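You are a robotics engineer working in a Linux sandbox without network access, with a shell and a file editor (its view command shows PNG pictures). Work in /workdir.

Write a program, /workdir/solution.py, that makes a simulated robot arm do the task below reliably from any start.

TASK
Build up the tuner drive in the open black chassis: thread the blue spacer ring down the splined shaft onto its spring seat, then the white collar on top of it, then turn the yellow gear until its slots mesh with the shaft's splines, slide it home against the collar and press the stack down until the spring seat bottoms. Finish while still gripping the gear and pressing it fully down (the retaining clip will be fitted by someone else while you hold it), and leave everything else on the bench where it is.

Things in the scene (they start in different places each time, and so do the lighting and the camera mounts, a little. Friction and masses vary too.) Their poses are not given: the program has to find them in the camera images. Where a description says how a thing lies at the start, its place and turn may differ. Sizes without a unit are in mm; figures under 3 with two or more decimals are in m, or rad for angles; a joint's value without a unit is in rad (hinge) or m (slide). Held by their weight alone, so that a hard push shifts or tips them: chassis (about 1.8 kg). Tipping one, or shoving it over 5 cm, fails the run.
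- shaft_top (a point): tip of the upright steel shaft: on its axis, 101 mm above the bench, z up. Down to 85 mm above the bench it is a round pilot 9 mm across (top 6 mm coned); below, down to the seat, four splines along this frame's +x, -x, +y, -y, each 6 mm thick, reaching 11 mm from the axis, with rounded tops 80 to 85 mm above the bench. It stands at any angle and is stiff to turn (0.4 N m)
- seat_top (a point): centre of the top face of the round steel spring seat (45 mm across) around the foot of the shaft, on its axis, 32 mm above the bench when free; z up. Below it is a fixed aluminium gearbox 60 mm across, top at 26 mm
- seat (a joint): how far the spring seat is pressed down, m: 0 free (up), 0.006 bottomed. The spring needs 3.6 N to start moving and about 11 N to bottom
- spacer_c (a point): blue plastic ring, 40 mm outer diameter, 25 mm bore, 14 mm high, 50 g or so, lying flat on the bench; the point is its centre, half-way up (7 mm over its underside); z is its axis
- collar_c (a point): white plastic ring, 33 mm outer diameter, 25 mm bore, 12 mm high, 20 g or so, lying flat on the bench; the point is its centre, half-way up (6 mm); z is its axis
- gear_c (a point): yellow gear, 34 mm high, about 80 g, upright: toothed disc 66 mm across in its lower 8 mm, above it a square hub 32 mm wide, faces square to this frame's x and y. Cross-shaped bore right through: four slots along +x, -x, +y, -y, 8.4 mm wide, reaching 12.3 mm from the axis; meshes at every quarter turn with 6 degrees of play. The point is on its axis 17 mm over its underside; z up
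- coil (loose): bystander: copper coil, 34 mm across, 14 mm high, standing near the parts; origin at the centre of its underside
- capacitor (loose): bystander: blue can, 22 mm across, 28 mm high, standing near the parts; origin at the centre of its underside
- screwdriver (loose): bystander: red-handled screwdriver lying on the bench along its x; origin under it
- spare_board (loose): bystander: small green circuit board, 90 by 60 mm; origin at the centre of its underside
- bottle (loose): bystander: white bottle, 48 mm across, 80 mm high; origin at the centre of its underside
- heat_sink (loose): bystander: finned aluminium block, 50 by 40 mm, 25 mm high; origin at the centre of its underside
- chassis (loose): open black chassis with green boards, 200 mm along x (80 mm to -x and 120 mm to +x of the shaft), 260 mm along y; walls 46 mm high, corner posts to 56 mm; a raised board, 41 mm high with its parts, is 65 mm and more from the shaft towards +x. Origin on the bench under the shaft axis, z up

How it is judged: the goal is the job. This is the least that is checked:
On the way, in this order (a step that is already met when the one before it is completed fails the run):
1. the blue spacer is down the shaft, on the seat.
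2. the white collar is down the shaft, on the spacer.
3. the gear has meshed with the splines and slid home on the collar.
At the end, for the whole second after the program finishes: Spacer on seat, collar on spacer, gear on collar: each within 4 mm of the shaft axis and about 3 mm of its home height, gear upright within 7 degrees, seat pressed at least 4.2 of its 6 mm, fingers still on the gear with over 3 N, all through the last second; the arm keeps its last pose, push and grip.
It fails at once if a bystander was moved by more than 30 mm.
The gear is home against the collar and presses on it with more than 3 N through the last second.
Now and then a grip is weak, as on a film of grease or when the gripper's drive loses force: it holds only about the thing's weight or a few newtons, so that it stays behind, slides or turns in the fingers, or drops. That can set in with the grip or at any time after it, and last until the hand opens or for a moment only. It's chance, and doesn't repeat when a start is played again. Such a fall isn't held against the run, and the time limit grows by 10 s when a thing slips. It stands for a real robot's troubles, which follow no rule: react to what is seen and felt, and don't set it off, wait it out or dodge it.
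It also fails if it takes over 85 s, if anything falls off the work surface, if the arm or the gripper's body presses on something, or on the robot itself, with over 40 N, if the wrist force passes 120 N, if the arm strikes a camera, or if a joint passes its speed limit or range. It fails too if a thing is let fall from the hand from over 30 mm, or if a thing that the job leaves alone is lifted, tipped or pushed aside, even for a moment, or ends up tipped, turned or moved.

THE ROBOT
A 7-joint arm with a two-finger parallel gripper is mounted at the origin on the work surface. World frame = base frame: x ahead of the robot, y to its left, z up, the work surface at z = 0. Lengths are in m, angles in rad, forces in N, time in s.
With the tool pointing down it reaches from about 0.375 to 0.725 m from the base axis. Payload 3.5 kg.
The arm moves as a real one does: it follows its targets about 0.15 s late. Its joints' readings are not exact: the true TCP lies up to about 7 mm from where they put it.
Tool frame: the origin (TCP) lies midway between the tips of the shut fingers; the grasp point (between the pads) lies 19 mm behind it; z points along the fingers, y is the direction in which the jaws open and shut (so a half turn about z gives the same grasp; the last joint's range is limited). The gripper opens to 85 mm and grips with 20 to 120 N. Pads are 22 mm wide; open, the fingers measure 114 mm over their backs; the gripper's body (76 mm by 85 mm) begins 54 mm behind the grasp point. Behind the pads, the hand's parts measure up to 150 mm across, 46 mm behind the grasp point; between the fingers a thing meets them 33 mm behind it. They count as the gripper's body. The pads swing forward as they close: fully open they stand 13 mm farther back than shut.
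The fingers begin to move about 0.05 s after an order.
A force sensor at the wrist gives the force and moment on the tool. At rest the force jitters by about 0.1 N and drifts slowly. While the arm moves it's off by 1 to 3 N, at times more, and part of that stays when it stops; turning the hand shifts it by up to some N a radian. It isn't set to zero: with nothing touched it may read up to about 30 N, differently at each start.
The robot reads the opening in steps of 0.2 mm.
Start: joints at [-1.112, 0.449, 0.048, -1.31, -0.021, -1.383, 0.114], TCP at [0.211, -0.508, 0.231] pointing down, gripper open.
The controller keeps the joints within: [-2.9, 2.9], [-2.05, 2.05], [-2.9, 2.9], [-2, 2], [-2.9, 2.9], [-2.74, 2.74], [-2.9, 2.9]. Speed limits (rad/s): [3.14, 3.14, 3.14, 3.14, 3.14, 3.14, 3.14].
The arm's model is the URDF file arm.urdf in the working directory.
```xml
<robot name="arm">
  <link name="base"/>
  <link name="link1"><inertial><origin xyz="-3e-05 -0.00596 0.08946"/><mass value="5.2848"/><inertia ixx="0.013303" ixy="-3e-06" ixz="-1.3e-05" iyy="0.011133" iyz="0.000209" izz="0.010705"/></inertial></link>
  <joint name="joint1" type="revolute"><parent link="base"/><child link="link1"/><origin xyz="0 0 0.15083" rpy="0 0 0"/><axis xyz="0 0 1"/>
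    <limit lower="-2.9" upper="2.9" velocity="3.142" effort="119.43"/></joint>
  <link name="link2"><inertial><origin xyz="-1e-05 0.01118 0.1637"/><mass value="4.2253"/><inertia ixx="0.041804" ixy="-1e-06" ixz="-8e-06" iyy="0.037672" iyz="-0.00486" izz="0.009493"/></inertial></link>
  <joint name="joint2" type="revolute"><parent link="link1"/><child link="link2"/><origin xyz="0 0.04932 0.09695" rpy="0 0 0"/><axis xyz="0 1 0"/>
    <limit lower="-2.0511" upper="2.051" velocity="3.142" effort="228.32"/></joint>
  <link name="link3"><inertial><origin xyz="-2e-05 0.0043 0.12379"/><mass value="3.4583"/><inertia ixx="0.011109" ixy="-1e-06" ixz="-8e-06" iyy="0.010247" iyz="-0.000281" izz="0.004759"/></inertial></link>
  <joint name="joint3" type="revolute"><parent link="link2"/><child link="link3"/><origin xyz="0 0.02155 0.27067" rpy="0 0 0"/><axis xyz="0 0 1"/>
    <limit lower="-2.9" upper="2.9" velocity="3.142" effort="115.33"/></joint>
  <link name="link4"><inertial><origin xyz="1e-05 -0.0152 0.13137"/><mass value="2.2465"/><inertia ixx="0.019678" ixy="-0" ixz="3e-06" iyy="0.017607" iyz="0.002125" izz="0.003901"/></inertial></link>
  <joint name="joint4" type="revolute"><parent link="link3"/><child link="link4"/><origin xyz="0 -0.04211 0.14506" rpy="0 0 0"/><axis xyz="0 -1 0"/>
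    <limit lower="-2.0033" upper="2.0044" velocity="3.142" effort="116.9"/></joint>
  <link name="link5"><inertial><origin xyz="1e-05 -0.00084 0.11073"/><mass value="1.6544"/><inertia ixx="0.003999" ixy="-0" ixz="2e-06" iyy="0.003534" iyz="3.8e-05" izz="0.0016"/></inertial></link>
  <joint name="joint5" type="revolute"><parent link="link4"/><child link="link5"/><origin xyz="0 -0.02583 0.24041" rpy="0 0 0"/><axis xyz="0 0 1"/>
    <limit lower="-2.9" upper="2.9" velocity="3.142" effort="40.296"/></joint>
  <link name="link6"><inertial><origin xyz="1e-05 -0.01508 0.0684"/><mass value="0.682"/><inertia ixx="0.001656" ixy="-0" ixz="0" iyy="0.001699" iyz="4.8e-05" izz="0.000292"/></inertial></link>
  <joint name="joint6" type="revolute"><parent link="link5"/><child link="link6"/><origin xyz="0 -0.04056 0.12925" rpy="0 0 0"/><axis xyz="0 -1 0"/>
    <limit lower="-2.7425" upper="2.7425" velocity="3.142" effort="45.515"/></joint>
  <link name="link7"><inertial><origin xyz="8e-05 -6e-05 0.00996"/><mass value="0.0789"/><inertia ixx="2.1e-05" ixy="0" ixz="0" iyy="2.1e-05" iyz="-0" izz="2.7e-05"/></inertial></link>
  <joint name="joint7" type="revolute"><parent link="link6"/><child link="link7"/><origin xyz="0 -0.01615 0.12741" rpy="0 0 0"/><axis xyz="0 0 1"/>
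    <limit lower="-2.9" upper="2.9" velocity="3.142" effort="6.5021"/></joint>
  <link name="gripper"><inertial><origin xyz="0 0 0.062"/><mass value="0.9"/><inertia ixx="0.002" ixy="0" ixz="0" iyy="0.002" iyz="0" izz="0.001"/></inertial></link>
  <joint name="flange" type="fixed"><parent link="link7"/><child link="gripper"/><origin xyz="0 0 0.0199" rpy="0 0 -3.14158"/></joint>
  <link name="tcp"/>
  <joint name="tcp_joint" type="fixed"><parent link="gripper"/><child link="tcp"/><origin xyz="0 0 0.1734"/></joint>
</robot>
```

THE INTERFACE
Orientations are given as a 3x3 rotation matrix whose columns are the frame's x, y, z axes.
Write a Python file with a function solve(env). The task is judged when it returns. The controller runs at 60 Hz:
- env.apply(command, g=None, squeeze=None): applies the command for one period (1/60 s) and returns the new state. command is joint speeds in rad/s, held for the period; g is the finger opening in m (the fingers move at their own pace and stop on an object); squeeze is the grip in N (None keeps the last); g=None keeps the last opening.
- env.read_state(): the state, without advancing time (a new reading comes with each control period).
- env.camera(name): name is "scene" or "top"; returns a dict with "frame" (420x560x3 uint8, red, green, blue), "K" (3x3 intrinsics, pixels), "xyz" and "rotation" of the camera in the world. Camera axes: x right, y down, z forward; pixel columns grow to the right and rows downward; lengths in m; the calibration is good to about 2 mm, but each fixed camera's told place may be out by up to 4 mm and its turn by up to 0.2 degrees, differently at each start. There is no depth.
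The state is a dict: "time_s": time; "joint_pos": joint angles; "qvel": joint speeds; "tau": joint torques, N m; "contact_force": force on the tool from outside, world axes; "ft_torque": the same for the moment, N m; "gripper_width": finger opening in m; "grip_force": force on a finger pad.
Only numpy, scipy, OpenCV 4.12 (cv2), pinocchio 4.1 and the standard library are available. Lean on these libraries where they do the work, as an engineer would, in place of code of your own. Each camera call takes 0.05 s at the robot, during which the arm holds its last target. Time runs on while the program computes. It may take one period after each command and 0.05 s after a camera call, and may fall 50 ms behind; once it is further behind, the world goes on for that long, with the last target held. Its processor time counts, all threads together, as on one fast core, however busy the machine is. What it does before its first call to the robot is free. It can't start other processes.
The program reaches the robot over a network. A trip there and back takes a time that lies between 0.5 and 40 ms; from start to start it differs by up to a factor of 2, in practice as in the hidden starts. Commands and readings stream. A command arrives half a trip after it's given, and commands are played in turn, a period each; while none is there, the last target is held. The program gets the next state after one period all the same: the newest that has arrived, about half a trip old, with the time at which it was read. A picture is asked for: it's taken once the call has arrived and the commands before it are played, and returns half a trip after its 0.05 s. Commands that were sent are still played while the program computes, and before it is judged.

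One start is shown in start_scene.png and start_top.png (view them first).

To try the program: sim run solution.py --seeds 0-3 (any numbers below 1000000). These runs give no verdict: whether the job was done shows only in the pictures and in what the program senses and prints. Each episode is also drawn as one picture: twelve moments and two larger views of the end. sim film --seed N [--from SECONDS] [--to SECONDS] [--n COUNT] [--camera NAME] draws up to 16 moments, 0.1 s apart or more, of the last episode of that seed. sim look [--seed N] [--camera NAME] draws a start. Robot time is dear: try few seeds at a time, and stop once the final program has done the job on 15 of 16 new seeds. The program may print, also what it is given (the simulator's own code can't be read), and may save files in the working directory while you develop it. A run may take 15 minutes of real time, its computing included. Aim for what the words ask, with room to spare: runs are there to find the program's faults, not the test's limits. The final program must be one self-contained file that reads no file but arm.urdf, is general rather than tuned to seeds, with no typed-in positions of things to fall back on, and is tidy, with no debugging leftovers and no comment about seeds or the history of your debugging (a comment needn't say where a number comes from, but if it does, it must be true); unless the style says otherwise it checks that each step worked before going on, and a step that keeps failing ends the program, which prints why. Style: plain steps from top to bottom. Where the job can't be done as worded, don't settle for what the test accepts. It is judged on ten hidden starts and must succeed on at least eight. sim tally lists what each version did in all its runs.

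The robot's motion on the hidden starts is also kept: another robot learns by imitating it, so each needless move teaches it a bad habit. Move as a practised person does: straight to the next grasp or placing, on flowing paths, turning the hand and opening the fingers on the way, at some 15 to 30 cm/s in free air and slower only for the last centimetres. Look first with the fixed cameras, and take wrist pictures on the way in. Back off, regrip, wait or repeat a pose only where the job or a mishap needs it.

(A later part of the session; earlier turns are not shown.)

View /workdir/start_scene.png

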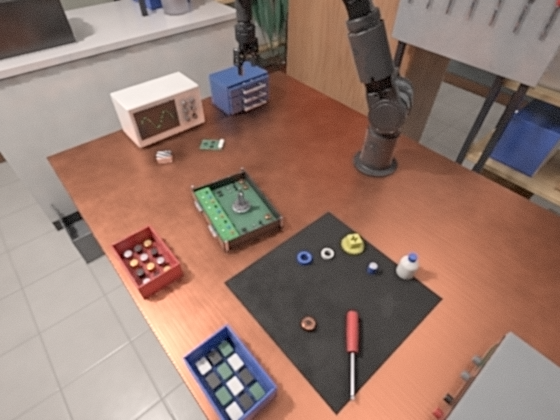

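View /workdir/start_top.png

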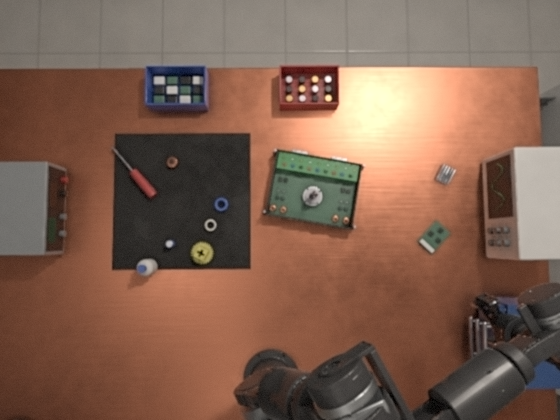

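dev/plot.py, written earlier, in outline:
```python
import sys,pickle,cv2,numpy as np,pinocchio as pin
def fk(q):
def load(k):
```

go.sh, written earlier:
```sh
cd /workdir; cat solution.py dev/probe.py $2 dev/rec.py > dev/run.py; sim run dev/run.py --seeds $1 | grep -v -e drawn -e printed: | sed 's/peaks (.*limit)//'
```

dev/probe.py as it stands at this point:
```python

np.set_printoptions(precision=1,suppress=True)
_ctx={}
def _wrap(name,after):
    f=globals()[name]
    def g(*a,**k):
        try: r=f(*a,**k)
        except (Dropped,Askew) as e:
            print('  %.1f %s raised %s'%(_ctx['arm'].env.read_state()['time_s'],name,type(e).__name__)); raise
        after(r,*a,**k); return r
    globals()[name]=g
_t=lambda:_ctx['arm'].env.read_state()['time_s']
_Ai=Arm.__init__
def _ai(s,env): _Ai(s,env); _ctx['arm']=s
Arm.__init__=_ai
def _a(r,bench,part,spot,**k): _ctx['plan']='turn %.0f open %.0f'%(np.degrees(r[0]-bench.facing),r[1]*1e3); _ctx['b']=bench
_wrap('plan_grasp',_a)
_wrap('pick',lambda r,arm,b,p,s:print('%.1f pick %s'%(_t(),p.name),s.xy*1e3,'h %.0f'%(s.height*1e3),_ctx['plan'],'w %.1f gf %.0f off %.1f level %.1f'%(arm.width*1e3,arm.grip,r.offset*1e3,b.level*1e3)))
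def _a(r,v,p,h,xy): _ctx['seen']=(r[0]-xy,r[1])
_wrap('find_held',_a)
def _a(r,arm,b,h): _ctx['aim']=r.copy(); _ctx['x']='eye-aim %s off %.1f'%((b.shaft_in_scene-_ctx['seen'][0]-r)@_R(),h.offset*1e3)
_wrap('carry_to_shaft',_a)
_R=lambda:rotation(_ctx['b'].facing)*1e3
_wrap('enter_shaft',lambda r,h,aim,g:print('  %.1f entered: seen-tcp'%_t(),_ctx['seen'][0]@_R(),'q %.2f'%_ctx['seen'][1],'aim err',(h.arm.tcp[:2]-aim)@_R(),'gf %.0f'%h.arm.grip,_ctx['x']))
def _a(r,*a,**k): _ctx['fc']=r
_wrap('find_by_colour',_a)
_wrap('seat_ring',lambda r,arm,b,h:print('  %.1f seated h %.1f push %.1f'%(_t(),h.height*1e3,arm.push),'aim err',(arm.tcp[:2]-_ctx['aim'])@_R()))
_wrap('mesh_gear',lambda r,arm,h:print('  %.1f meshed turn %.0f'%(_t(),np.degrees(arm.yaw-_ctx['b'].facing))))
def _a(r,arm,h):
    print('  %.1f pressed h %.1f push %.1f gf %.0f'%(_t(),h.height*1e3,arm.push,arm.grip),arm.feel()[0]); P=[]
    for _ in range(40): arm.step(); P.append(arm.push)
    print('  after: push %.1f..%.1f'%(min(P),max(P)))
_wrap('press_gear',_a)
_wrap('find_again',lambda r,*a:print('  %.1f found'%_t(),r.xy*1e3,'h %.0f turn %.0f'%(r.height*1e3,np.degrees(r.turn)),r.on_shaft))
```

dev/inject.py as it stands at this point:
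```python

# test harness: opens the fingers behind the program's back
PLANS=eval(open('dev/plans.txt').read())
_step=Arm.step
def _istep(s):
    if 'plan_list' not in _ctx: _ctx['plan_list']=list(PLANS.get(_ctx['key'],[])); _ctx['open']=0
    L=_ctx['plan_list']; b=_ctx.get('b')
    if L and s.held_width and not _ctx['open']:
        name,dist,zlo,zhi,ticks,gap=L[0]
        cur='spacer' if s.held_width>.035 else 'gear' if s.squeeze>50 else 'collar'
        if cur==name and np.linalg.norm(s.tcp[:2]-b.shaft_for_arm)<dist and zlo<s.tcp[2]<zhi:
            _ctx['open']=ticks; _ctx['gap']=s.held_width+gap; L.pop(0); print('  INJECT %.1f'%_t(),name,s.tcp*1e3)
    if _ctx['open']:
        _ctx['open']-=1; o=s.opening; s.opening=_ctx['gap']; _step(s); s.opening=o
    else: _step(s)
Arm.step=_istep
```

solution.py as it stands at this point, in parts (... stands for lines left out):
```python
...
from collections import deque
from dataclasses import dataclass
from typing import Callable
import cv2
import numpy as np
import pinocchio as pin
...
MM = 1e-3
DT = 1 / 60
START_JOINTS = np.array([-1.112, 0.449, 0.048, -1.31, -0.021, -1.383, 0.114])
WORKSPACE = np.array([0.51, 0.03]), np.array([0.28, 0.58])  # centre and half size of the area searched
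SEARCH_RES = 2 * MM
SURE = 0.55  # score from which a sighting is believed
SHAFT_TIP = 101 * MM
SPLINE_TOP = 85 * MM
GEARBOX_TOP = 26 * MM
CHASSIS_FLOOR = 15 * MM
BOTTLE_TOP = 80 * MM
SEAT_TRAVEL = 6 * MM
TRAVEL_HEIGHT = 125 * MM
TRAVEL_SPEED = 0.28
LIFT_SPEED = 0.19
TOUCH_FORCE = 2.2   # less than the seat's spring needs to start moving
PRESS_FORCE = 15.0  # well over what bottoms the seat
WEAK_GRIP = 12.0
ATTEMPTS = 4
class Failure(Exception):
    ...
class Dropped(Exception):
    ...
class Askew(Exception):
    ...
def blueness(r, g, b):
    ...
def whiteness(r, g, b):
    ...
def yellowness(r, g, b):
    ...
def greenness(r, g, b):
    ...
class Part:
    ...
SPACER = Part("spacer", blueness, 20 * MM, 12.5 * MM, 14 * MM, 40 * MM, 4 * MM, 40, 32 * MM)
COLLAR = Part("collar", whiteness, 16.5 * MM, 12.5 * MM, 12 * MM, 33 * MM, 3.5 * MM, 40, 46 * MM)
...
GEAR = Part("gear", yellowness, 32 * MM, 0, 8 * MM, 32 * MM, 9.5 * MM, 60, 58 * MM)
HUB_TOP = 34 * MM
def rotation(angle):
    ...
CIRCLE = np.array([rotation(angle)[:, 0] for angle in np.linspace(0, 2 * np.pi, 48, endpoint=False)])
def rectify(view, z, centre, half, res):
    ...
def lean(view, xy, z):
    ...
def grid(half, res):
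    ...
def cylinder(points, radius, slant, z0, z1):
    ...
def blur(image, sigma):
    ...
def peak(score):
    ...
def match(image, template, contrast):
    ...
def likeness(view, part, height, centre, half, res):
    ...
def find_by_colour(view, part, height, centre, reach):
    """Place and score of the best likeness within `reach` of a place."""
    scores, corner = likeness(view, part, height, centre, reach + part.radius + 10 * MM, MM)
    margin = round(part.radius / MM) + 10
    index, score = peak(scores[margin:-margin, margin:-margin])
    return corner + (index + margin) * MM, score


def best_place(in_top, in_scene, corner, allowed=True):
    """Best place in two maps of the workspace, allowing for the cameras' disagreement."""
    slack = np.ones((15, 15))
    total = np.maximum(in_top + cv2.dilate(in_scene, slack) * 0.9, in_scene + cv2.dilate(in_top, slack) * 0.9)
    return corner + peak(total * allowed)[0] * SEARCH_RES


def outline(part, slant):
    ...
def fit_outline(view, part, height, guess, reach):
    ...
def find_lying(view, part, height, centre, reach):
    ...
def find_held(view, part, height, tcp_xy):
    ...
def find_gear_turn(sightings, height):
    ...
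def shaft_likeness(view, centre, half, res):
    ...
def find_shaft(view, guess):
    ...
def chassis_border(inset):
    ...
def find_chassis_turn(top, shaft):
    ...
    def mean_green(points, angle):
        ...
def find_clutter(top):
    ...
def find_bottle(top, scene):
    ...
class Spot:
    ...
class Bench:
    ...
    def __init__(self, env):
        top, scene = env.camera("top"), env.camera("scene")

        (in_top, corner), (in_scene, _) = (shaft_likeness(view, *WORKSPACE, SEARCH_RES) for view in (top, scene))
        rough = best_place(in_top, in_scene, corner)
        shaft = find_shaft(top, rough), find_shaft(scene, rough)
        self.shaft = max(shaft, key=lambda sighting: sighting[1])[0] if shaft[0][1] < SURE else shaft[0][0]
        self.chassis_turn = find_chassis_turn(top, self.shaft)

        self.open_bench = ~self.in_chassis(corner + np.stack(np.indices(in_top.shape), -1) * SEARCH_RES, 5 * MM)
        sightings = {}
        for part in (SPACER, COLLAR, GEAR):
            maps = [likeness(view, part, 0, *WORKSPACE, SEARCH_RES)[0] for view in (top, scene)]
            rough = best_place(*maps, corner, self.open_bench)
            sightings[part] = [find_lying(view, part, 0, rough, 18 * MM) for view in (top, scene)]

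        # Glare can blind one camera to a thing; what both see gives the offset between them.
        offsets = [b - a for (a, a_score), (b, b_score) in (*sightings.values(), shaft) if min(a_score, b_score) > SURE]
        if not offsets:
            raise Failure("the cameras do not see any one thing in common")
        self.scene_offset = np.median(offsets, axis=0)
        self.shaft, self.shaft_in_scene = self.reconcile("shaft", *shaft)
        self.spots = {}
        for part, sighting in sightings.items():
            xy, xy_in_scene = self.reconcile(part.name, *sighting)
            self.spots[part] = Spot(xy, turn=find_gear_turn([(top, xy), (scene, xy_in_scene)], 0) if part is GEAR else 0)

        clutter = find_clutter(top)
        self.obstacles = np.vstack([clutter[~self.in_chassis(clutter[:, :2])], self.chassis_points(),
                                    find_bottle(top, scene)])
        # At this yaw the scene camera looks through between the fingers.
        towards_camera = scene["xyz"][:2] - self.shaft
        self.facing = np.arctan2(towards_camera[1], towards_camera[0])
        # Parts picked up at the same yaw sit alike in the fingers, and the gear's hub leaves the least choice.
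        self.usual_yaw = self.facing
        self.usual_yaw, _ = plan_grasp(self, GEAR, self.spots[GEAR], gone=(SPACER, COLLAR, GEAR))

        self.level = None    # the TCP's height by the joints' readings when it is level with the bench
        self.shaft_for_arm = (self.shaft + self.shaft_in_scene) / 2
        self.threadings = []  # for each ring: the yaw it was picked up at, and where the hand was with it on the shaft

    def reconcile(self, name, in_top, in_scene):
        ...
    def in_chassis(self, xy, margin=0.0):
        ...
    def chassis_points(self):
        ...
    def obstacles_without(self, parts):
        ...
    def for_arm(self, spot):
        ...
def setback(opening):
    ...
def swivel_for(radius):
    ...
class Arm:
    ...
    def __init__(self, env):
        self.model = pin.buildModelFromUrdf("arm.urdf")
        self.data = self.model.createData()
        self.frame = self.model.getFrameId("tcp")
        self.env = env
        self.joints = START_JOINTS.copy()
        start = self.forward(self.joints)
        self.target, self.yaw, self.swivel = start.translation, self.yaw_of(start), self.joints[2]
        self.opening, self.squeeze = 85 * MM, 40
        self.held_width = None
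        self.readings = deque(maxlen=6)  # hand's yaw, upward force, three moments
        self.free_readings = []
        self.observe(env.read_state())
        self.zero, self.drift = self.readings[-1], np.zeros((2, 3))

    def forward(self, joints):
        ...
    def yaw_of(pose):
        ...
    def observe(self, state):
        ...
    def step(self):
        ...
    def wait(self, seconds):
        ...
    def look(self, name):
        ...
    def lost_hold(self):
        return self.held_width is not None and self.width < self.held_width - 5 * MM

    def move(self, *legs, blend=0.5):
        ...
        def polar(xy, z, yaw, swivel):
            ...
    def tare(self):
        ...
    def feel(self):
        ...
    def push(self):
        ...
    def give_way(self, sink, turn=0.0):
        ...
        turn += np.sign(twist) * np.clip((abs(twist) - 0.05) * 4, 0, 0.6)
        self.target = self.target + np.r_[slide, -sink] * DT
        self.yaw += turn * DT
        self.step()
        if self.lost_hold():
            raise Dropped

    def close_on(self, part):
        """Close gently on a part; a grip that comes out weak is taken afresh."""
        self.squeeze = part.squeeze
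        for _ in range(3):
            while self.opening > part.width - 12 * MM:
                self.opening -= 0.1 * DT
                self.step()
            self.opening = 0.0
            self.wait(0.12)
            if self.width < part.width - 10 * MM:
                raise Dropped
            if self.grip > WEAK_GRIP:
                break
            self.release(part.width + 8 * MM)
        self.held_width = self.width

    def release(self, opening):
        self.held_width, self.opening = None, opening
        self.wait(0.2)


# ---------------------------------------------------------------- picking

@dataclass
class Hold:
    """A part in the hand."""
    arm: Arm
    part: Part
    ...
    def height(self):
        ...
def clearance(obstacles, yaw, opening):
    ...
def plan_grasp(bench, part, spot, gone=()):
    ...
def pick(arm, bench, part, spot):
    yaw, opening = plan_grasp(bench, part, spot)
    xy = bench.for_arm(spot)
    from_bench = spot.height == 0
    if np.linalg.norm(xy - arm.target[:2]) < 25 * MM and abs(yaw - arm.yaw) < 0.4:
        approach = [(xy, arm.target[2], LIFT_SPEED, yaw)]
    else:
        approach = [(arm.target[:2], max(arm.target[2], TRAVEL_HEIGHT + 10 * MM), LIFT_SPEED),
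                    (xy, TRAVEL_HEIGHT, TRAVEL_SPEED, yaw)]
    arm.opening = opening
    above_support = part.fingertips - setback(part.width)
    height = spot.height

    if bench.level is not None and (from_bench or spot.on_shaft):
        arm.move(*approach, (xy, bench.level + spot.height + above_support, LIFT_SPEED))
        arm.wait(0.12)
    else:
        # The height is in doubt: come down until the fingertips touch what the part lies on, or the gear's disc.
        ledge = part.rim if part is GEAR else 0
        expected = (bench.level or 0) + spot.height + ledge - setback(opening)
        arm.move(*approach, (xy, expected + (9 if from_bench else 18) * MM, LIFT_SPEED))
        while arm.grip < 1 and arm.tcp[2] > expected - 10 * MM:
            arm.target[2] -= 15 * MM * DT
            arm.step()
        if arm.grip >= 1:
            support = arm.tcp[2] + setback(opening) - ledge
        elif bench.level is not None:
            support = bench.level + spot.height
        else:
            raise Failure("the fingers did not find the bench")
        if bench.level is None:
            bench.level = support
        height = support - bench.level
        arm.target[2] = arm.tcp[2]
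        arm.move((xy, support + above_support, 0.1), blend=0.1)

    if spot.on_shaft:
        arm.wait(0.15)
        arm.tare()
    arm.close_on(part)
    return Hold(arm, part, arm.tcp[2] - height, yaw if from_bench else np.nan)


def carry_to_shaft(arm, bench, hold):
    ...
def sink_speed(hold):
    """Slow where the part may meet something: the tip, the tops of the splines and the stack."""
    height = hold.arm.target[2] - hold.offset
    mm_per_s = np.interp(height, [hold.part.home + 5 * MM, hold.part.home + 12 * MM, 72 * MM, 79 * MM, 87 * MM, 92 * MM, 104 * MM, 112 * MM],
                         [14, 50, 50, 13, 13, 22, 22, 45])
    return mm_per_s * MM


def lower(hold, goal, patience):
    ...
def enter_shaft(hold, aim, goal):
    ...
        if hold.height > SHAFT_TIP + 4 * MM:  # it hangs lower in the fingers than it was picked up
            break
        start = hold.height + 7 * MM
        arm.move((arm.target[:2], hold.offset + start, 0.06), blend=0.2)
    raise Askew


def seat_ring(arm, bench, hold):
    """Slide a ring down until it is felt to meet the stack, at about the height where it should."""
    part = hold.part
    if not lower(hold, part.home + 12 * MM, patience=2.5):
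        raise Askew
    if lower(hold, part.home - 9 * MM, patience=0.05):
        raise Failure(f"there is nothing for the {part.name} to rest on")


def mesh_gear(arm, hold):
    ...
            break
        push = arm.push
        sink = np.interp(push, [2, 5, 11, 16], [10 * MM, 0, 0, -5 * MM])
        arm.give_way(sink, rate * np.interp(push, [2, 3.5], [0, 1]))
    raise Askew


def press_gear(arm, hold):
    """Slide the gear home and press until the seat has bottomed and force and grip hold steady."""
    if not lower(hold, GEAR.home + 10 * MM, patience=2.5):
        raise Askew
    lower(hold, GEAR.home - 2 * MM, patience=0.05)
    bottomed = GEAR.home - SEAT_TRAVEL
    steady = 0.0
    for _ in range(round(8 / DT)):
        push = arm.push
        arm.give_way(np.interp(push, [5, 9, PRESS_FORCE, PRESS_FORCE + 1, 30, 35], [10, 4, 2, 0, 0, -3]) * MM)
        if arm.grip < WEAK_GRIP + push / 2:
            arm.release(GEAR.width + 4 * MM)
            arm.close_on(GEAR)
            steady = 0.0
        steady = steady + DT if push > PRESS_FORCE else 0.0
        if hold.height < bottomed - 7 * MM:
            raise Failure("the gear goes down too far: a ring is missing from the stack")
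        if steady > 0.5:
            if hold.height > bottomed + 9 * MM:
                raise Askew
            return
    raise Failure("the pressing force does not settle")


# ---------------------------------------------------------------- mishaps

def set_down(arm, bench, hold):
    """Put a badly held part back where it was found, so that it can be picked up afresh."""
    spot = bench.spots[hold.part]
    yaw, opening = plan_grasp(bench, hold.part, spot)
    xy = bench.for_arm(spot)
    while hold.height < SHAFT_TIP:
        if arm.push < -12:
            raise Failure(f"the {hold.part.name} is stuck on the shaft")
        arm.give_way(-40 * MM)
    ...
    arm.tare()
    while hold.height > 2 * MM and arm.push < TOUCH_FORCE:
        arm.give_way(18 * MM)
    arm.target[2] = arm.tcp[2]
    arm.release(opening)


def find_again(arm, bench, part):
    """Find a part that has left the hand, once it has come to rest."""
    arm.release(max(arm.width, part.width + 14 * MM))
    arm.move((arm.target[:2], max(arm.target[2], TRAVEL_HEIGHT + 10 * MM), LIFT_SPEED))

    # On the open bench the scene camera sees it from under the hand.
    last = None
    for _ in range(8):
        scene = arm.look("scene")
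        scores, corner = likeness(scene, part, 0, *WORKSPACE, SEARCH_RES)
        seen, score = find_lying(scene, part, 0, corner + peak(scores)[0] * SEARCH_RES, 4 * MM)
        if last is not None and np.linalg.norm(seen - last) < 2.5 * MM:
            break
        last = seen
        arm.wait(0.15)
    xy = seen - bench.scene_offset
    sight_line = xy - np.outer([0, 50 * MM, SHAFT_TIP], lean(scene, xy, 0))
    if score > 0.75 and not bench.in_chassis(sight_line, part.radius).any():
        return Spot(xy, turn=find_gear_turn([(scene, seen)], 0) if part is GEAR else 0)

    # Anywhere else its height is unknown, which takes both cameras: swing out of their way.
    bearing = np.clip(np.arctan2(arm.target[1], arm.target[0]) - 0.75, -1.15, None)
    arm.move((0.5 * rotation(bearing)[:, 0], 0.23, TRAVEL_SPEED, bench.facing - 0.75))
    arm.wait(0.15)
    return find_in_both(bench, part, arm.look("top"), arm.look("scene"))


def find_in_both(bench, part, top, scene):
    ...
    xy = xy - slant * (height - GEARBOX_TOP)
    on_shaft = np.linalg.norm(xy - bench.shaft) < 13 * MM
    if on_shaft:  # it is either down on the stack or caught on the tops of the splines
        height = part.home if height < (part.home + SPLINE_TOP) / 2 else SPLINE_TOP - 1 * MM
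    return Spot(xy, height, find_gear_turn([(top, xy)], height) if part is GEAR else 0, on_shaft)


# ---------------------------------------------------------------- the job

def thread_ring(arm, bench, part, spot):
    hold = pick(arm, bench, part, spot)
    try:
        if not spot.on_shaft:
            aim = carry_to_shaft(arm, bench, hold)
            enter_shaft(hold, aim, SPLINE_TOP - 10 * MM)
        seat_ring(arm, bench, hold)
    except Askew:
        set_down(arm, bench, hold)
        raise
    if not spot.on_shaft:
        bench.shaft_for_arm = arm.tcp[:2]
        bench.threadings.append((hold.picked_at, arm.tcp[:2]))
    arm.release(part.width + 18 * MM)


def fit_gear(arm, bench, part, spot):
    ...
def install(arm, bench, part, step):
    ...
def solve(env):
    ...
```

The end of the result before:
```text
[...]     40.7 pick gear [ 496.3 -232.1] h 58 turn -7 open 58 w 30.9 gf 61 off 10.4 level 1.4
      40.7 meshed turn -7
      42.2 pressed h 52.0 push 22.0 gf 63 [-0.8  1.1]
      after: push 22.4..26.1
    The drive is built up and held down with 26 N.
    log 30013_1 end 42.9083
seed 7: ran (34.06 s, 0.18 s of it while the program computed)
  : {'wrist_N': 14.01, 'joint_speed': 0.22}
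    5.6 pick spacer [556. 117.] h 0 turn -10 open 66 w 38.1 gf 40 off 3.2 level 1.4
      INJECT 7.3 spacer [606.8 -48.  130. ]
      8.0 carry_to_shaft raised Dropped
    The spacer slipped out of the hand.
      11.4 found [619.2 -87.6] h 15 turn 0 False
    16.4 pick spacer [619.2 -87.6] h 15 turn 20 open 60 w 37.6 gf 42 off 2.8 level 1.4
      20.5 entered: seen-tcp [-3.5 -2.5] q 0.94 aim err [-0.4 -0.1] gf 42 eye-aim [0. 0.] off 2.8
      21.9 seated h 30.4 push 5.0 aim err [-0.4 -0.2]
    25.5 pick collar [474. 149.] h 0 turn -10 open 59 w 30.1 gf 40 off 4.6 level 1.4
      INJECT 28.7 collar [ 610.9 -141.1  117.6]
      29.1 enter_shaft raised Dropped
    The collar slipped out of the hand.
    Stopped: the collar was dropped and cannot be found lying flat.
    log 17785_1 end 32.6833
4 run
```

```bash
cd /workdir; python dev/plot.py 02516_1 40.5 48.3; cat > dev/rv.py <<'E'
import sys,glob;sys.path[:0]=['dev','.']
from plot import load
from solution import *
rows=[]
for k in sys.argv[1:]:
    d,pics=load(k)
    class En: camera=staticmethod(lambda n:pics[0 if n=='top' else 1][2])
    b=Bench(En)
    for j,(n,i,v) in enumerate(pics):
        if n=='top' and i: rows.append(np.vstack([rectify(x,.05,b.shaft,.085,.0006)[0] for x in (v,pics[j+1][2])]).astype('u1'))
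rows+=[rows[0]*0]*(-len(rows)%6); cv2.imwrite('data/z1.png',np.vstack([np.hstack(rows[i:i+6]) for i in range(0,len(rows),6)])[:,:,::-1])
E
python dev/rv.py 33490_1 02516_1 30013_1 17785_1
```

View /workdir/data/z1.png

View /workdir/data/p.png

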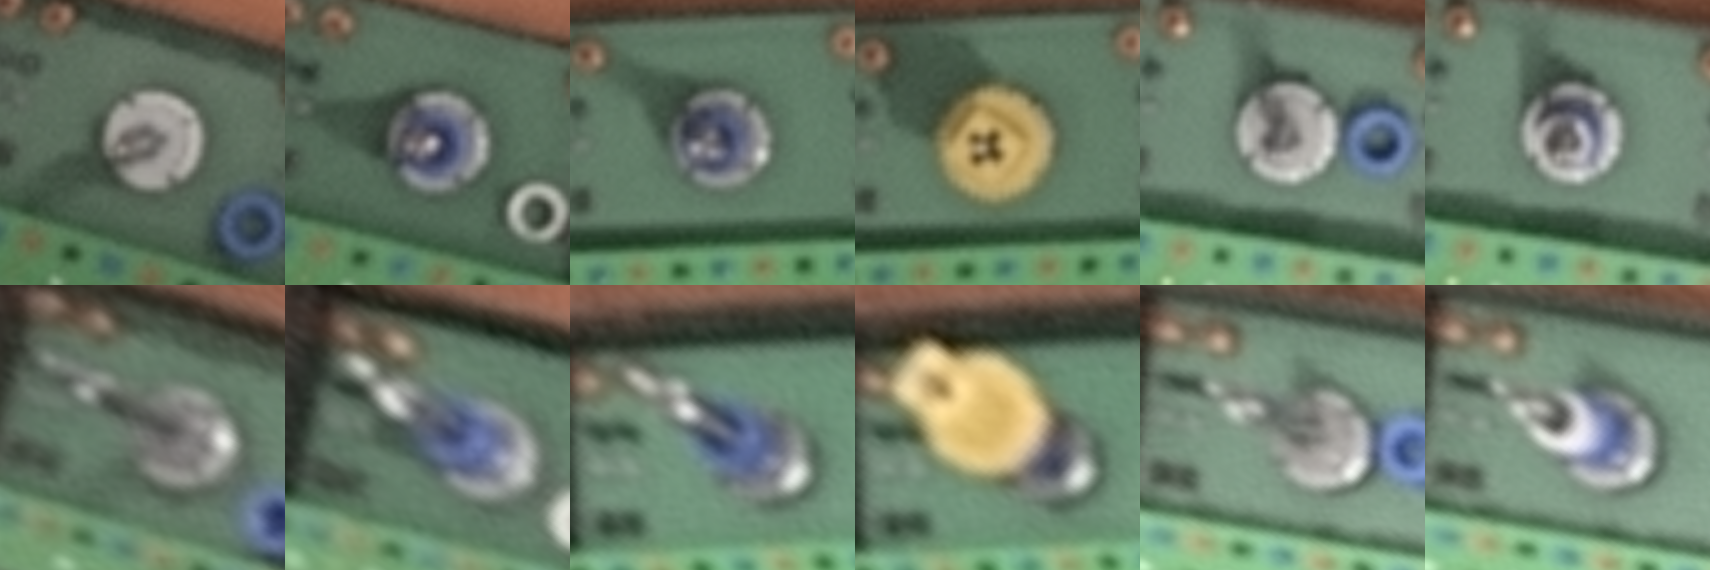

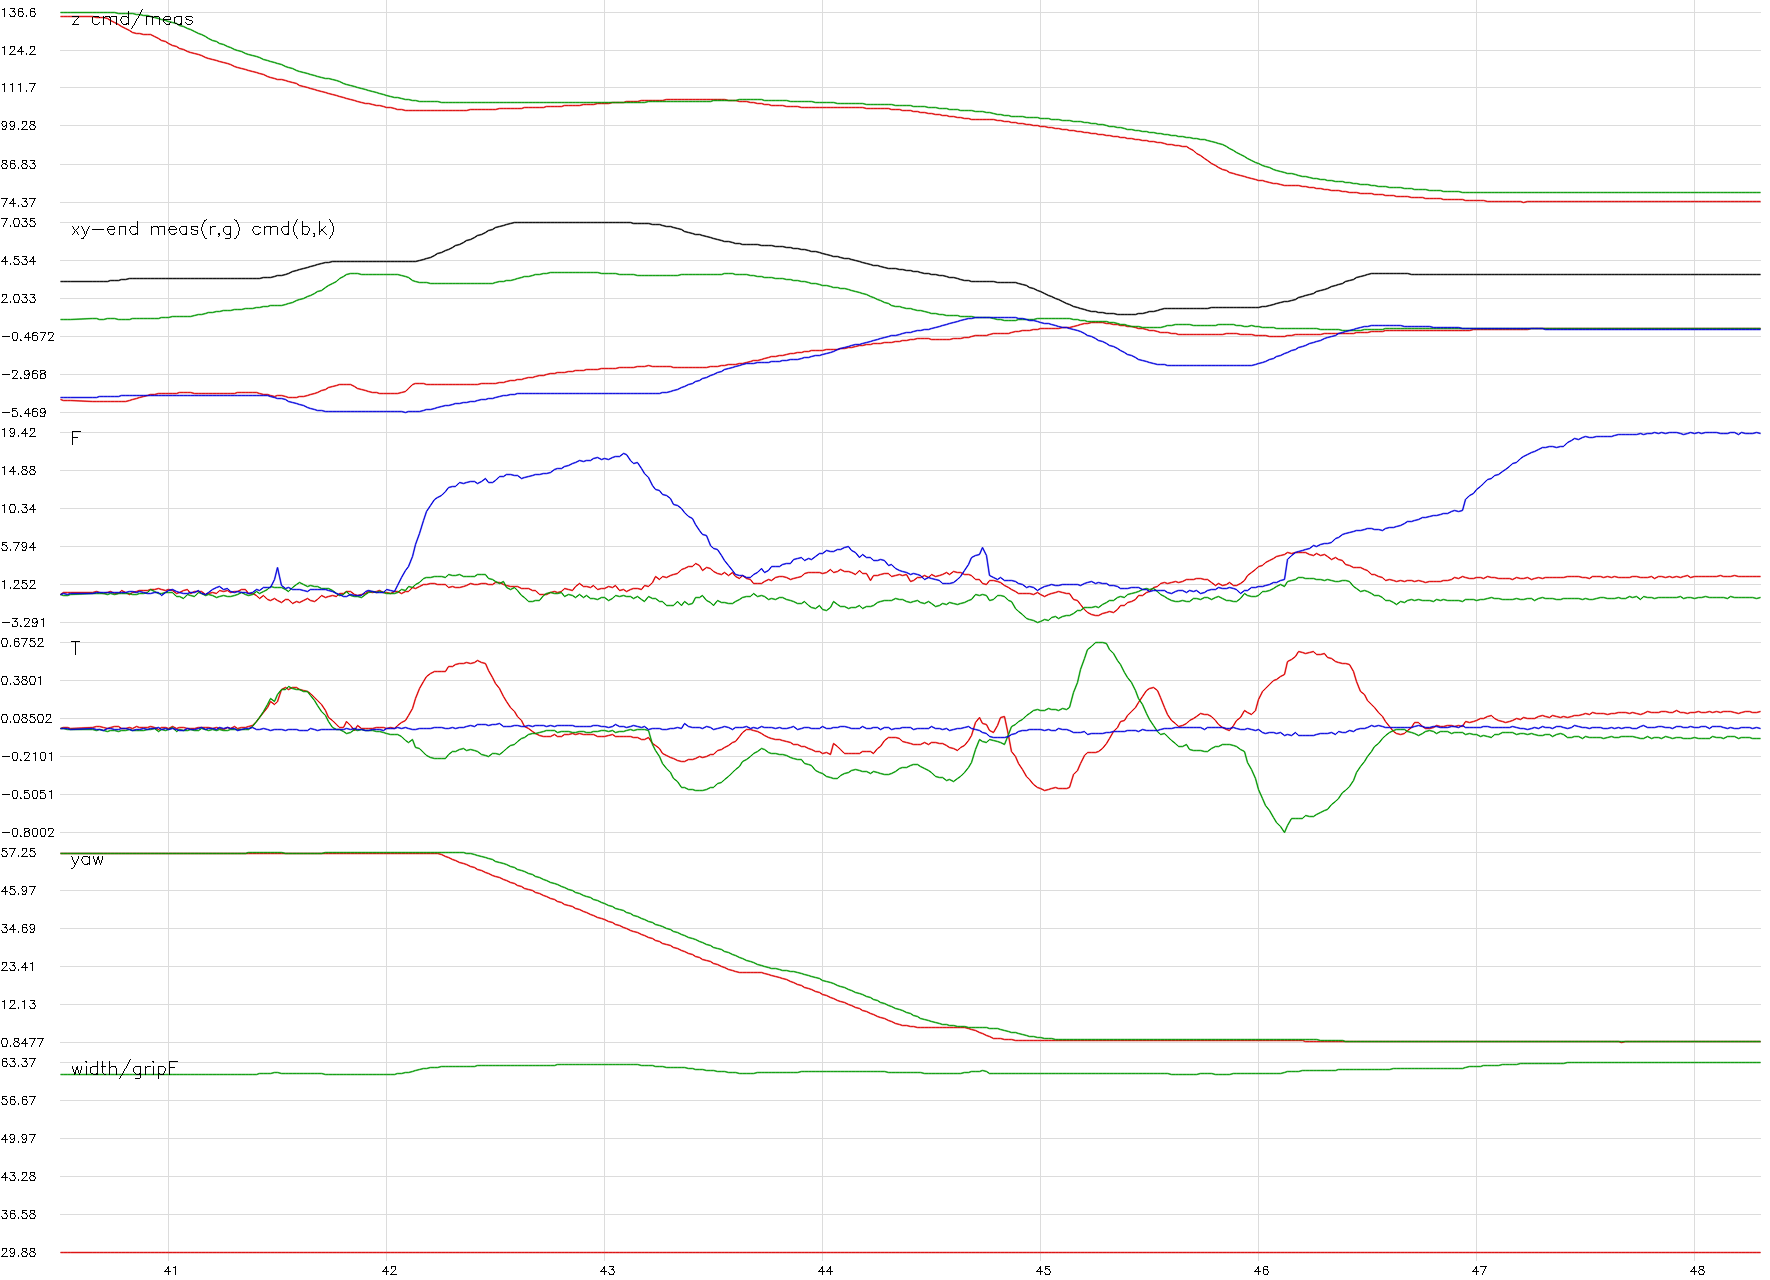

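```bash
cd /workdir; cat > dev/rv2.py <<'E'
import sys,glob;sys.path[:0]=['dev','.']
from plot import load
from solution import *
np.set_printoptions(precision=2,suppress=True,linewidth=200)
parts=iter([SPACER,COLLAR,SPACER,GEAR,SPACER,COLLAR])
for k in '33490_1 02516_1 30013_1 17785_1'.split():
    d,pics=load(k)
    class En: camera=staticmethod(lambda n:pics[0 if n=='top' else 1][2])
    b=Bench(En)
    for j,(n,i,v) in enumerate(pics):
        if n=='top' and i:
            p=next(parts); S=pics[j+1][2]; sc,c=likeness(v,p,.026,*WORKSPACE,.002); ii,q=peak(sc); print(k,p.name,'global %.2f'%q,(c+ii*.002-b.shaft)*1e3)
            hs=np.array([p.home,.065,.075,.084,.092])
            print('   top  ',np.array([find_by_colour(v,p,h,b.shaft,.004)[1] for h in hs]),' scene',np.array([find_by_colour(S,p,h,b.shaft_in_scene,.004)[1] for h in hs]))
            if p is SPACER:print('   as collar',np.array([find_by_colour(v,COLLAR,h,b.shaft,.004)[1] for h in (.046,.084)]),np.array([find_by_colour(S,COLLAR,h,b.shaft_in_scene,.004)[1] for h in (.046,.084)]))
E
python dev/rv2.py
```

```text
33490_1 spacer global 0.95 [52.  64.5]
   top   [0.21 0.18 0.16 0.14 0.12]  scene [0.06 0.11 0.07 0.03 0.  ]
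   as collar [0.03 0.  ] [0.   0.08]
02516_1 collar global 0.93 [43.5 65. ]
   top   [-0.    0.    0.01  0.01  0.01]  scene [0.01 0.05 0.15 0.1  0.05]
30013_1 spacer global 0.89 [ 0.5 -0.5]
   top   [0.89 0.88 0.84 0.78 0.69]  scene [ 0.86  0.24  0.08  0.01 -0.  ]
   as collar [-0. -0.] [0.03 0.11]
30013_1 gear global 0.64 [ 6.5 -4.5]
   top   [0.68 0.7  0.72 0.72 0.72]  scene [0.75 0.8  0.59 0.28 0.14]
17785_1 spacer global 0.95 [ 1.  58.5]
   top   [0.22 0.16 0.14 0.12 0.09]  scene [0.12 0.15 0.11 0.09 0.02]
   as collar [0.05 0.07] [0.01 0.01]
17785_1 collar global 0.32 [-231.   546.5]
   top   [0.21 0.21 0.23 0.23 0.18]  scene [0.42 0.04 0.06 0.01 0.01]
```

```bash
cd /workdir; python - <<'E'
s=open('solution.py').read()
def rep(a,b,new):
    global s
    i=s.index(a); j=s.index(b,i); s=s[:i]+new+s[j:]
def sub(a,b):
    global s
    assert a in s,a
    s=s.replace(a,b)
rep("def press_gear","# ---------------------------------------------------------------- mishaps",'''def press_gear(arm, hold):
    """Slide the gear home and press until the seat has bottomed and force and grip hold steady."""
    if not lower(hold, GEAR.home + 10 * MM, patience=2.5):
        raise Askew
    bottomed = GEAR.home - SEAT_TRAVEL
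    unloaded, steady, regrips = hold.height + 5 * MM, 0.0, 0
    for _ in range(round(8 / DT)):
        push = arm.push
        if push < TOUCH_FORCE:
            unloaded = hold.height
        sink = np.interp(push, [TOUCH_FORCE, 5, 9, PRESS_FORCE, PRESS_FORCE + 1, 30, 35], [1, 1, 0.4, 0.2, 0, 0, -0.3])
        arm.give_way(sink * (sink_speed(hold) if push < TOUCH_FORCE else 10 * MM))
        steady = steady + DT if push > PRESS_FORCE else 0.0
        if hold.height < bottomed - 8 * MM:
            raise Failure("the gear goes down too far: a ring is missing from the stack")
        if arm.grip < WEAK_GRIP + push / 2:  # the pads' reading includes what bears on the fingertips
            if regrips == ATTEMPTS:
                raise Failure("the grip on the gear stays weak")
            arm.release(GEAR.width + 10 * MM)
            arm.close_on(GEAR)
            steady, regrips = 0.0, regrips + 1
        if steady > 0.5:
            # Only the seat's spring gives way by some millimetres and then stops; a jam does not.
            if unloaded - hold.height < 0.7 * SEAT_TRAVEL or hold.height > bottomed + 9 * MM:
                raise Askew
            return
    raise Failure("the pressing force does not settle")


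''')
rep("def find_again","# ---------------------------------------------------------------- the job",'''def find_moved(bench, camera, view, part, height):
    """Place and score of a part anywhere in one view, discounting look-alikes that were there at the start."""
    scores, corner = likeness(view, part, height, *WORKSPACE, SEARCH_RES)
    before = cv2.dilate(likeness(bench.first_views[camera], part, height, *WORKSPACE, SEARCH_RES)[0], np.ones((5, 5)))
    before[np.linalg.norm(map_places(before, corner) - bench.spots[part].xy, axis=-1) < part.radius + 30 * MM] = 0
    index, score = peak(scores - np.where(before > 0.4, 0.6 * before, 0))
    return find_lying(view, part, height, corner + index * SEARCH_RES, 4 * MM)[0], score


def find_again(arm, bench, part):
    """Find a part that has left the hand, once it has come to rest."""
    arm.release(max(arm.width, part.width + 14 * MM))
    arm.move((arm.target[:2], max(arm.target[2], TRAVEL_HEIGHT + 10 * MM), LIFT_SPEED))

    # On the open bench the scene camera sees it from under the hand.
    last = np.full(2, np.inf)
    for _ in range(6):
        scene = arm.look("scene")
        seen, score = find_moved(bench, "scene", scene, part, 0)
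        if score < SURE or np.linalg.norm(seen - last) < 2.5 * MM:
            break
        last = seen
        arm.wait(0.1)
    xy = seen - bench.scene_offset
    sight_line = xy - np.outer([0, 50 * MM, SHAFT_TIP], lean(scene, xy, 0))
    if score > 0.75 and not bench.in_chassis(sight_line, part.radius).any():
        return Spot(xy, turn=find_gear_turn([(scene, seen)], 0) if part is GEAR else 0)

    # Anywhere else its height is unknown, which takes both cameras: swing out of their way.
    bearing = max(np.arctan2(arm.target[1], arm.target[0]) - 0.75, START_JOINTS[0])
    arm.move((0.5 * rotation(bearing)[:, 0], 0.23, TRAVEL_SPEED, bench.facing - 0.75))
    arm.wait(0.15)
    top, scene = arm.look("top"), arm.look("scene")
    xy, height, on_shaft = find_in_both(bench, part, top, scene)
    return Spot(xy, height, find_gear_turn([(top, xy)], height) if part is GEAR else 0, on_shaft)


def find_in_both(bench, part, top, scene):
    """Place and height of a part, and whether it is on the shaft."""
    xy, score = find_moved(bench, "top", top, part, GEARBOX_TOP)
    slant = lean(top, xy, GEARBOX_TOP)

    # On the shaft it is either down on the stack or caught on the splines; the collar hardly shows against the steel.
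    if score < SURE or np.linalg.norm(xy - slant * 35 * MM - bench.shaft) < 18 * MM:
        score, height = max((find_by_colour(scene, part, height, bench.shaft_in_scene, 6 * MM)[1], height)
                            for height in (part.home, SPLINE_TOP))
        if score < 0.2:
            raise Failure(f"the {part.name} was dropped and cannot be found lying flat")
        return bench.shaft, height, True

    if not bench.in_chassis(xy):
        return xy + slant * GEARBOX_TOP, 0, False

    # In the chassis, the scene camera looks for it along the top camera's line of sight.
    sightings = [(0.45, CHASSIS_FLOOR)]  # if the near wall hides it, it is on the floor
    for height in np.arange(CHASSIS_FLOOR, 60 * MM, 10 * MM):
        expected = xy - slant * (height - GEARBOX_TOP) + bench.shaft_in_scene - bench.shaft
        seen, score = find_by_colour(scene, part, height, expected, 8 * MM)
        parting = lean(scene, expected, height) - slant
        sightings.append((score, height + (seen - expected) @ parting / (parting @ parting)))
    height = max(max(sightings)[1], CHASSIS_FLOOR)
    return xy - slant * (height - GEARBOX_TOP), height, False


''')
sub("def best_place(",'''def map_places(scores, corner):
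    return corner + np.stack(np.indices(scores.shape), -1) * SEARCH_RES


def best_place(''')
sub("self.open_bench = ~self.in_chassis(corner + np.stack(np.indices(in_top.shape), -1) * SEARCH_RES, 5 * MM)","open_bench = ~self.in_chassis(map_places(in_top, corner), 5 * MM)")
sub("self.open_bench)","open_bench)")
sub("""env.camera("top"), env.camera("scene")
""","""env.camera("top"), env.camera("scene")
        self.first_views = {"top": top, "scene": scene}
""")
sub("        self.shaft = max(shaft, key=lambda sighting: sighting[1])[0] if shaft[0][1] < SURE else shaft[0][0]\n","        self.shaft = shaft[0][0] if shaft[0][1] > SURE else rough\n")
sub("        self.held_width = None\n        self.readings","        self.held = None\n        self.readings")
sub("return self.held_width is not None and self.width < self.held_width - 5 * MM","return self.held is not None and self.width < self.held.width - 8 * MM")
rep("    def close_on","# ---------------------------------------------------------------- picking",'''    def close_on(self, part):
        """Close gently on a part; a grip that comes out weak or crooked is taken afresh."""
        self.squeeze = part.squeeze
        for attempt in range(3):
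            if attempt:
                self.release(self.width + 10 * MM)
            while self.opening > part.width - 12 * MM:
                self.opening -= 0.1 * DT
                self.step()
            self.opening, self.held = 0.0, part
            self.wait(0.12)
            if self.lost_hold():
                raise Dropped
            if self.grip > WEAK_GRIP and self.width < part.width + 3 * MM:
                return
        raise Failure(f"the fingers get no firm grip on the {part.name}")

    def release(self, opening):
        self.held, self.opening = None, opening
        self.wait(0.2)


''')
sub("(from_bench or spot.on_shaft)","(from_bench or (spot.on_shaft and part is not GEAR))")
sub('''    mm_per_s = np.interp(height, [hold.part.home + 5 * MM, hold.part.home + 12 * MM, 72 * MM, 79 * MM, 87 * MM, 92 * MM, 104 * MM, 112 * MM],
                         [14, 50, 50, 13, 13, 22, 22, 45])
    return mm_per_s * MM
''','''    home = hold.part.home / MM
    return MM * np.interp(height / MM, [home + 5, home + 12, 72, 79, 87, 92, 104, 112], [14, 50, 50, 13, 13, 22, 22, 45])
''')
sub("def seat_ring(arm, bench, hold):","def seat_ring(hold):"); sub("seat_ring(arm, bench, hold)","seat_ring(hold)")
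open('solution.py','w').write(s)
s=open('dev/probe.py').read().replace("_wrap('seat_ring',lambda r,arm,b,h:","_wrap('seat_ring',lambda r,h:").replace("h.height*1e3,arm.push),'aim err',(arm.tcp[:2]-_ctx['aim'])","h.height*1e3,h.arm.push),'aim err',(h.arm.tcp[:2]-_ctx.get('aim',0))");open('dev/probe.py','w').write(s)
s=open('dev/inject.py').read().replace("L and s.held_width and","L and s.held and").replace("'spacer' if s.held_width>.035 else 'gear' if s.squeeze>50 else 'collar'","s.held.name").replace("s.held_width+gap","s.width+gap");open('dev/inject.py','w').write(s)
E
cat > dev/plans.txt <<'E'
{'08971':[('collar',.02,.1,.118,14,.008),('gear',.02,.1,.120,14,.008)],
 '32250':[('spacer',.06,.1,1,14,.008),('gear',.12,.1,1,14,.008)],
 '13798':[('collar',.21,.1,1,14,.008),('gear',.02,.05,.067,14,.008)],
 '17785':[('spacer',.4,.1,1,2,.003),('collar',.035,.1,1,14,.008)]}
E
bash dev/go.sh 1,5,6,7 dev/inject.py
```

```text
seed 1: ran (49.35 s, 0.17 s of it while the program computed)
  : {'wrist_N': 19.48, 'joint_speed': 0.21}
    6.0 pick spacer [354. 247.] h 0 turn 39 open 66 w 38.1 gf 40 off 2.8 level 0.8
      11.6 entered: seen-tcp [-1.1 -4.5] q 0.86 aim err [ 2.5 -0.4] gf 40 eye-aim [0. 0.] off 2.8
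      12.9 seated h 32.1 push 4.4 aim err [ 5.3 -1.1]
    17.0 pick collar [602. 306.] h 0 turn -11 open 59 w 30.9 gf 39 off 4.1 level 0.8
      INJECT 20.7 collar [ 605.9 -151.7  117.2]
      21.1 enter_shaft raised Dropped
    The collar slipped out of the hand.
      24.4 found [ 603.5 -152.5] h 46 turn 0 True
    29.0 pick gear [458.  275.5] h 0 turn 39 open 58 w 30.9 gf 63 off 10.0 level 0.8
      30.0 carry_to_shaft raised Dropped
    The gear slipped out of the hand.
      31.0 found [461.2 275.3] h 0 turn 12 False
    32.8 pick gear [461.2 275.3] h 0 turn 39 open 58 w 30.9 gf 63 off 10.0 level 0.8
      INJECT 36.5 gear [ 605.5 -152.4  120. ]
      36.9 enter_shaft raised Dropped
    The gear slipped out of the hand.
      40.3 found [ 603.5 -152.5] h 58 turn 87 True
    45.6 pick gear [ 603.5 -152.5] h 58 turn 24 open 58 w 30.9 gf 60 off 9.9 level 0.8
      45.6 meshed turn 24
      47.3 pressed h 51.2 push 16.2 gf 62 [0.3 0.1]
      after: push 16.2..16.3
    The drive is built up and held down with 16 N.
    log 08971_2 end 47.9917
seed 5: ran (46.28 s, 0.11 s of it while the program computed)
  : {'wrist_N': 27.57, 'joint_speed': 0.3}
    7.0 pick spacer [493. 445.] h 0 turn -31 open 66 w 38.3 gf 40 off 3.2 level 1.6
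      13.9 entered: seen-tcp [-8.9 -4.1] q 0.88 aim err [3.4 0.5] gf 40 eye-aim [0. 0.] off 3.2
      15.3 seated h 30.7 push 4.1 aim err [3.6 0.8]
    19.0 pick collar [534. 160.] h 0 turn -31 open 59 w 30.4 gf 39 off 4.9 level 1.6
      INJECT 20.6 collar [565.6  19.7 128.3]
      21.4 carry_to_shaft raised Dropped
    The collar slipped out of the hand.
      22.4 found [656.5  84. ] h 0 turn 0 False
    25.1 pick collar [656.5  84. ] h 0 turn -31 open 59 w 30.4 gf 39 off 4.9 level 1.6
      30.1 entered: seen-tcp [-8.  -6.7] q 0.64 aim err [ 0.2 -0. ] gf 40 eye-aim [-2.9  1.5] off 4.9
      31.1 seated h 45.2 push 3.6 aim err [ 0.2 -0.1]
    35.0 pick gear [668. 220.] h 0 turn -31 open 58 w 30.9 gf 64 off 11.1 level 1.6
      39.4 entered: seen-tcp [-8.4 -4. ] q 0.95 aim err [0.1 0.1] gf 63 eye-aim [-2.2 -0.8] off 11.1
      41.2 meshed turn -15
      INJECT 42.2 gear [ 548.7 -187.6   67. ]
      44.3 pressed h 49.0 push 26.3 gf 64 [0. 2.]
      after: push 26.2..26.5
    The drive is built up and held down with 26 N.
    log 13798_1 end 44.95
seed 6: ran (70.6 s, 0.23 s of it while the program computed)
  : {'wrist_N': 15.06, 'joint_speed': 0.42}
    6.8 pick spacer [568. 403.] h 0 turn -16 open 66 w 37.8 gf 40 off 3.4 level 1.8
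      INJECT 9.7 spacer [ 587.5 -106.3  129.9]
      10.3 carry_to_shaft raised Dropped
    The spacer slipped out of the hand.
      13.4 found [ 608.6 -163.5] h 22 turn 0 False
    18.9 pick spacer [ 608.6 -163.5] h 22 turn -66 open 66 w 38.3 gf 40 off 3.8 level 1.8
      34.7 enter_shaft raised Askew
    The spacer would not go on and was set down.
      41.7 found [579.  402.5] h 0 turn 0 False
    43.5 pick spacer [579.  402.5] h 0 turn -16 open 66 w 37.8 gf 39 off 4.8 level 1.8
      49.7 entered: seen-tcp [-11.3  -8.9] q 0.69 aim err [-0.1 -1.1] gf 40 eye-aim [0. 0.] off 4.8
      51.0 seated h 31.3 push 4.0 aim err [ 0.4 -1.7]
    54.7 pick collar [420. 168.] h 0 turn -16 open 59 w 30.1 gf 39 off 4.9 level 1.8
      59.8 entered: seen-tcp [-9.5 -8.2] q 0.44 aim err [ 0.1 -0.5] gf 40 eye-aim [-1.5  0.7] off 4.9
      60.9 seated h 45.7 push 4.1 aim err [-0.8 -0.7]
    64.1 pick gear [480.5  87. ] h 0 turn -16 open 58 w 30.9 gf 63 off 11.1 level 1.8
      INJECT 65.6 gear [535.8 -29.7 134.6]
      66.1 carry_to_shaft raised Dropped
    The gear slipped out of the hand.
    Stopped: the gear was dropped and cannot be found lying flat.
    log 32250_1 end 69.1667
seed 7: ran (35.12 s, 0.11 s of it while the program computed)
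  : {'wrist_N': 26.86, 'joint_speed': 0.21}
    5.6 pick spacer [556. 117.] h 0 turn -10 open 66 w 38.1 gf 40 off 3.2 level 1.4
      INJECT 6.5 spacer [555.5 116.8 101.2]
      10.5 entered: seen-tcp [-4.6 -2.5] q 0.93 aim err [0.3 0. ] gf 40 eye-aim [-0.  0.] off 3.2
      11.8 seated h 31.3 push 3.8 aim err [0.3 0.1]
    15.4 pick collar [474. 149.] h 0 turn -10 open 59 w 30.1 gf 40 off 4.6 level 1.4
      INJECT 17.5 collar [ 606.1 -106.9  130.1]
      18.0 carry_to_shaft raised Dropped
    The collar slipped out of the hand.
      21.2 found [ 615.  -144.5] h 46 turn 0 True
    25.6 pick gear [539. 230.] h 0 turn -10 open 58 w 30.9 gf 64 off 10.7 level 1.4
      29.8 entered: seen-tcp [-6. -4.] q 0.94 aim err [ 0.3 -0.4] gf 62 eye-aim [0.7 1.1] off 10.7
      30.8 meshed turn -0
      33.1 pressed h 51.7 push 25.7 gf 65 [0.4 1.5]
      after: push 25.6..26.0
    The drive is built up and held down with 26 N.
    log 17785_2 end 33.7917
4 run
```

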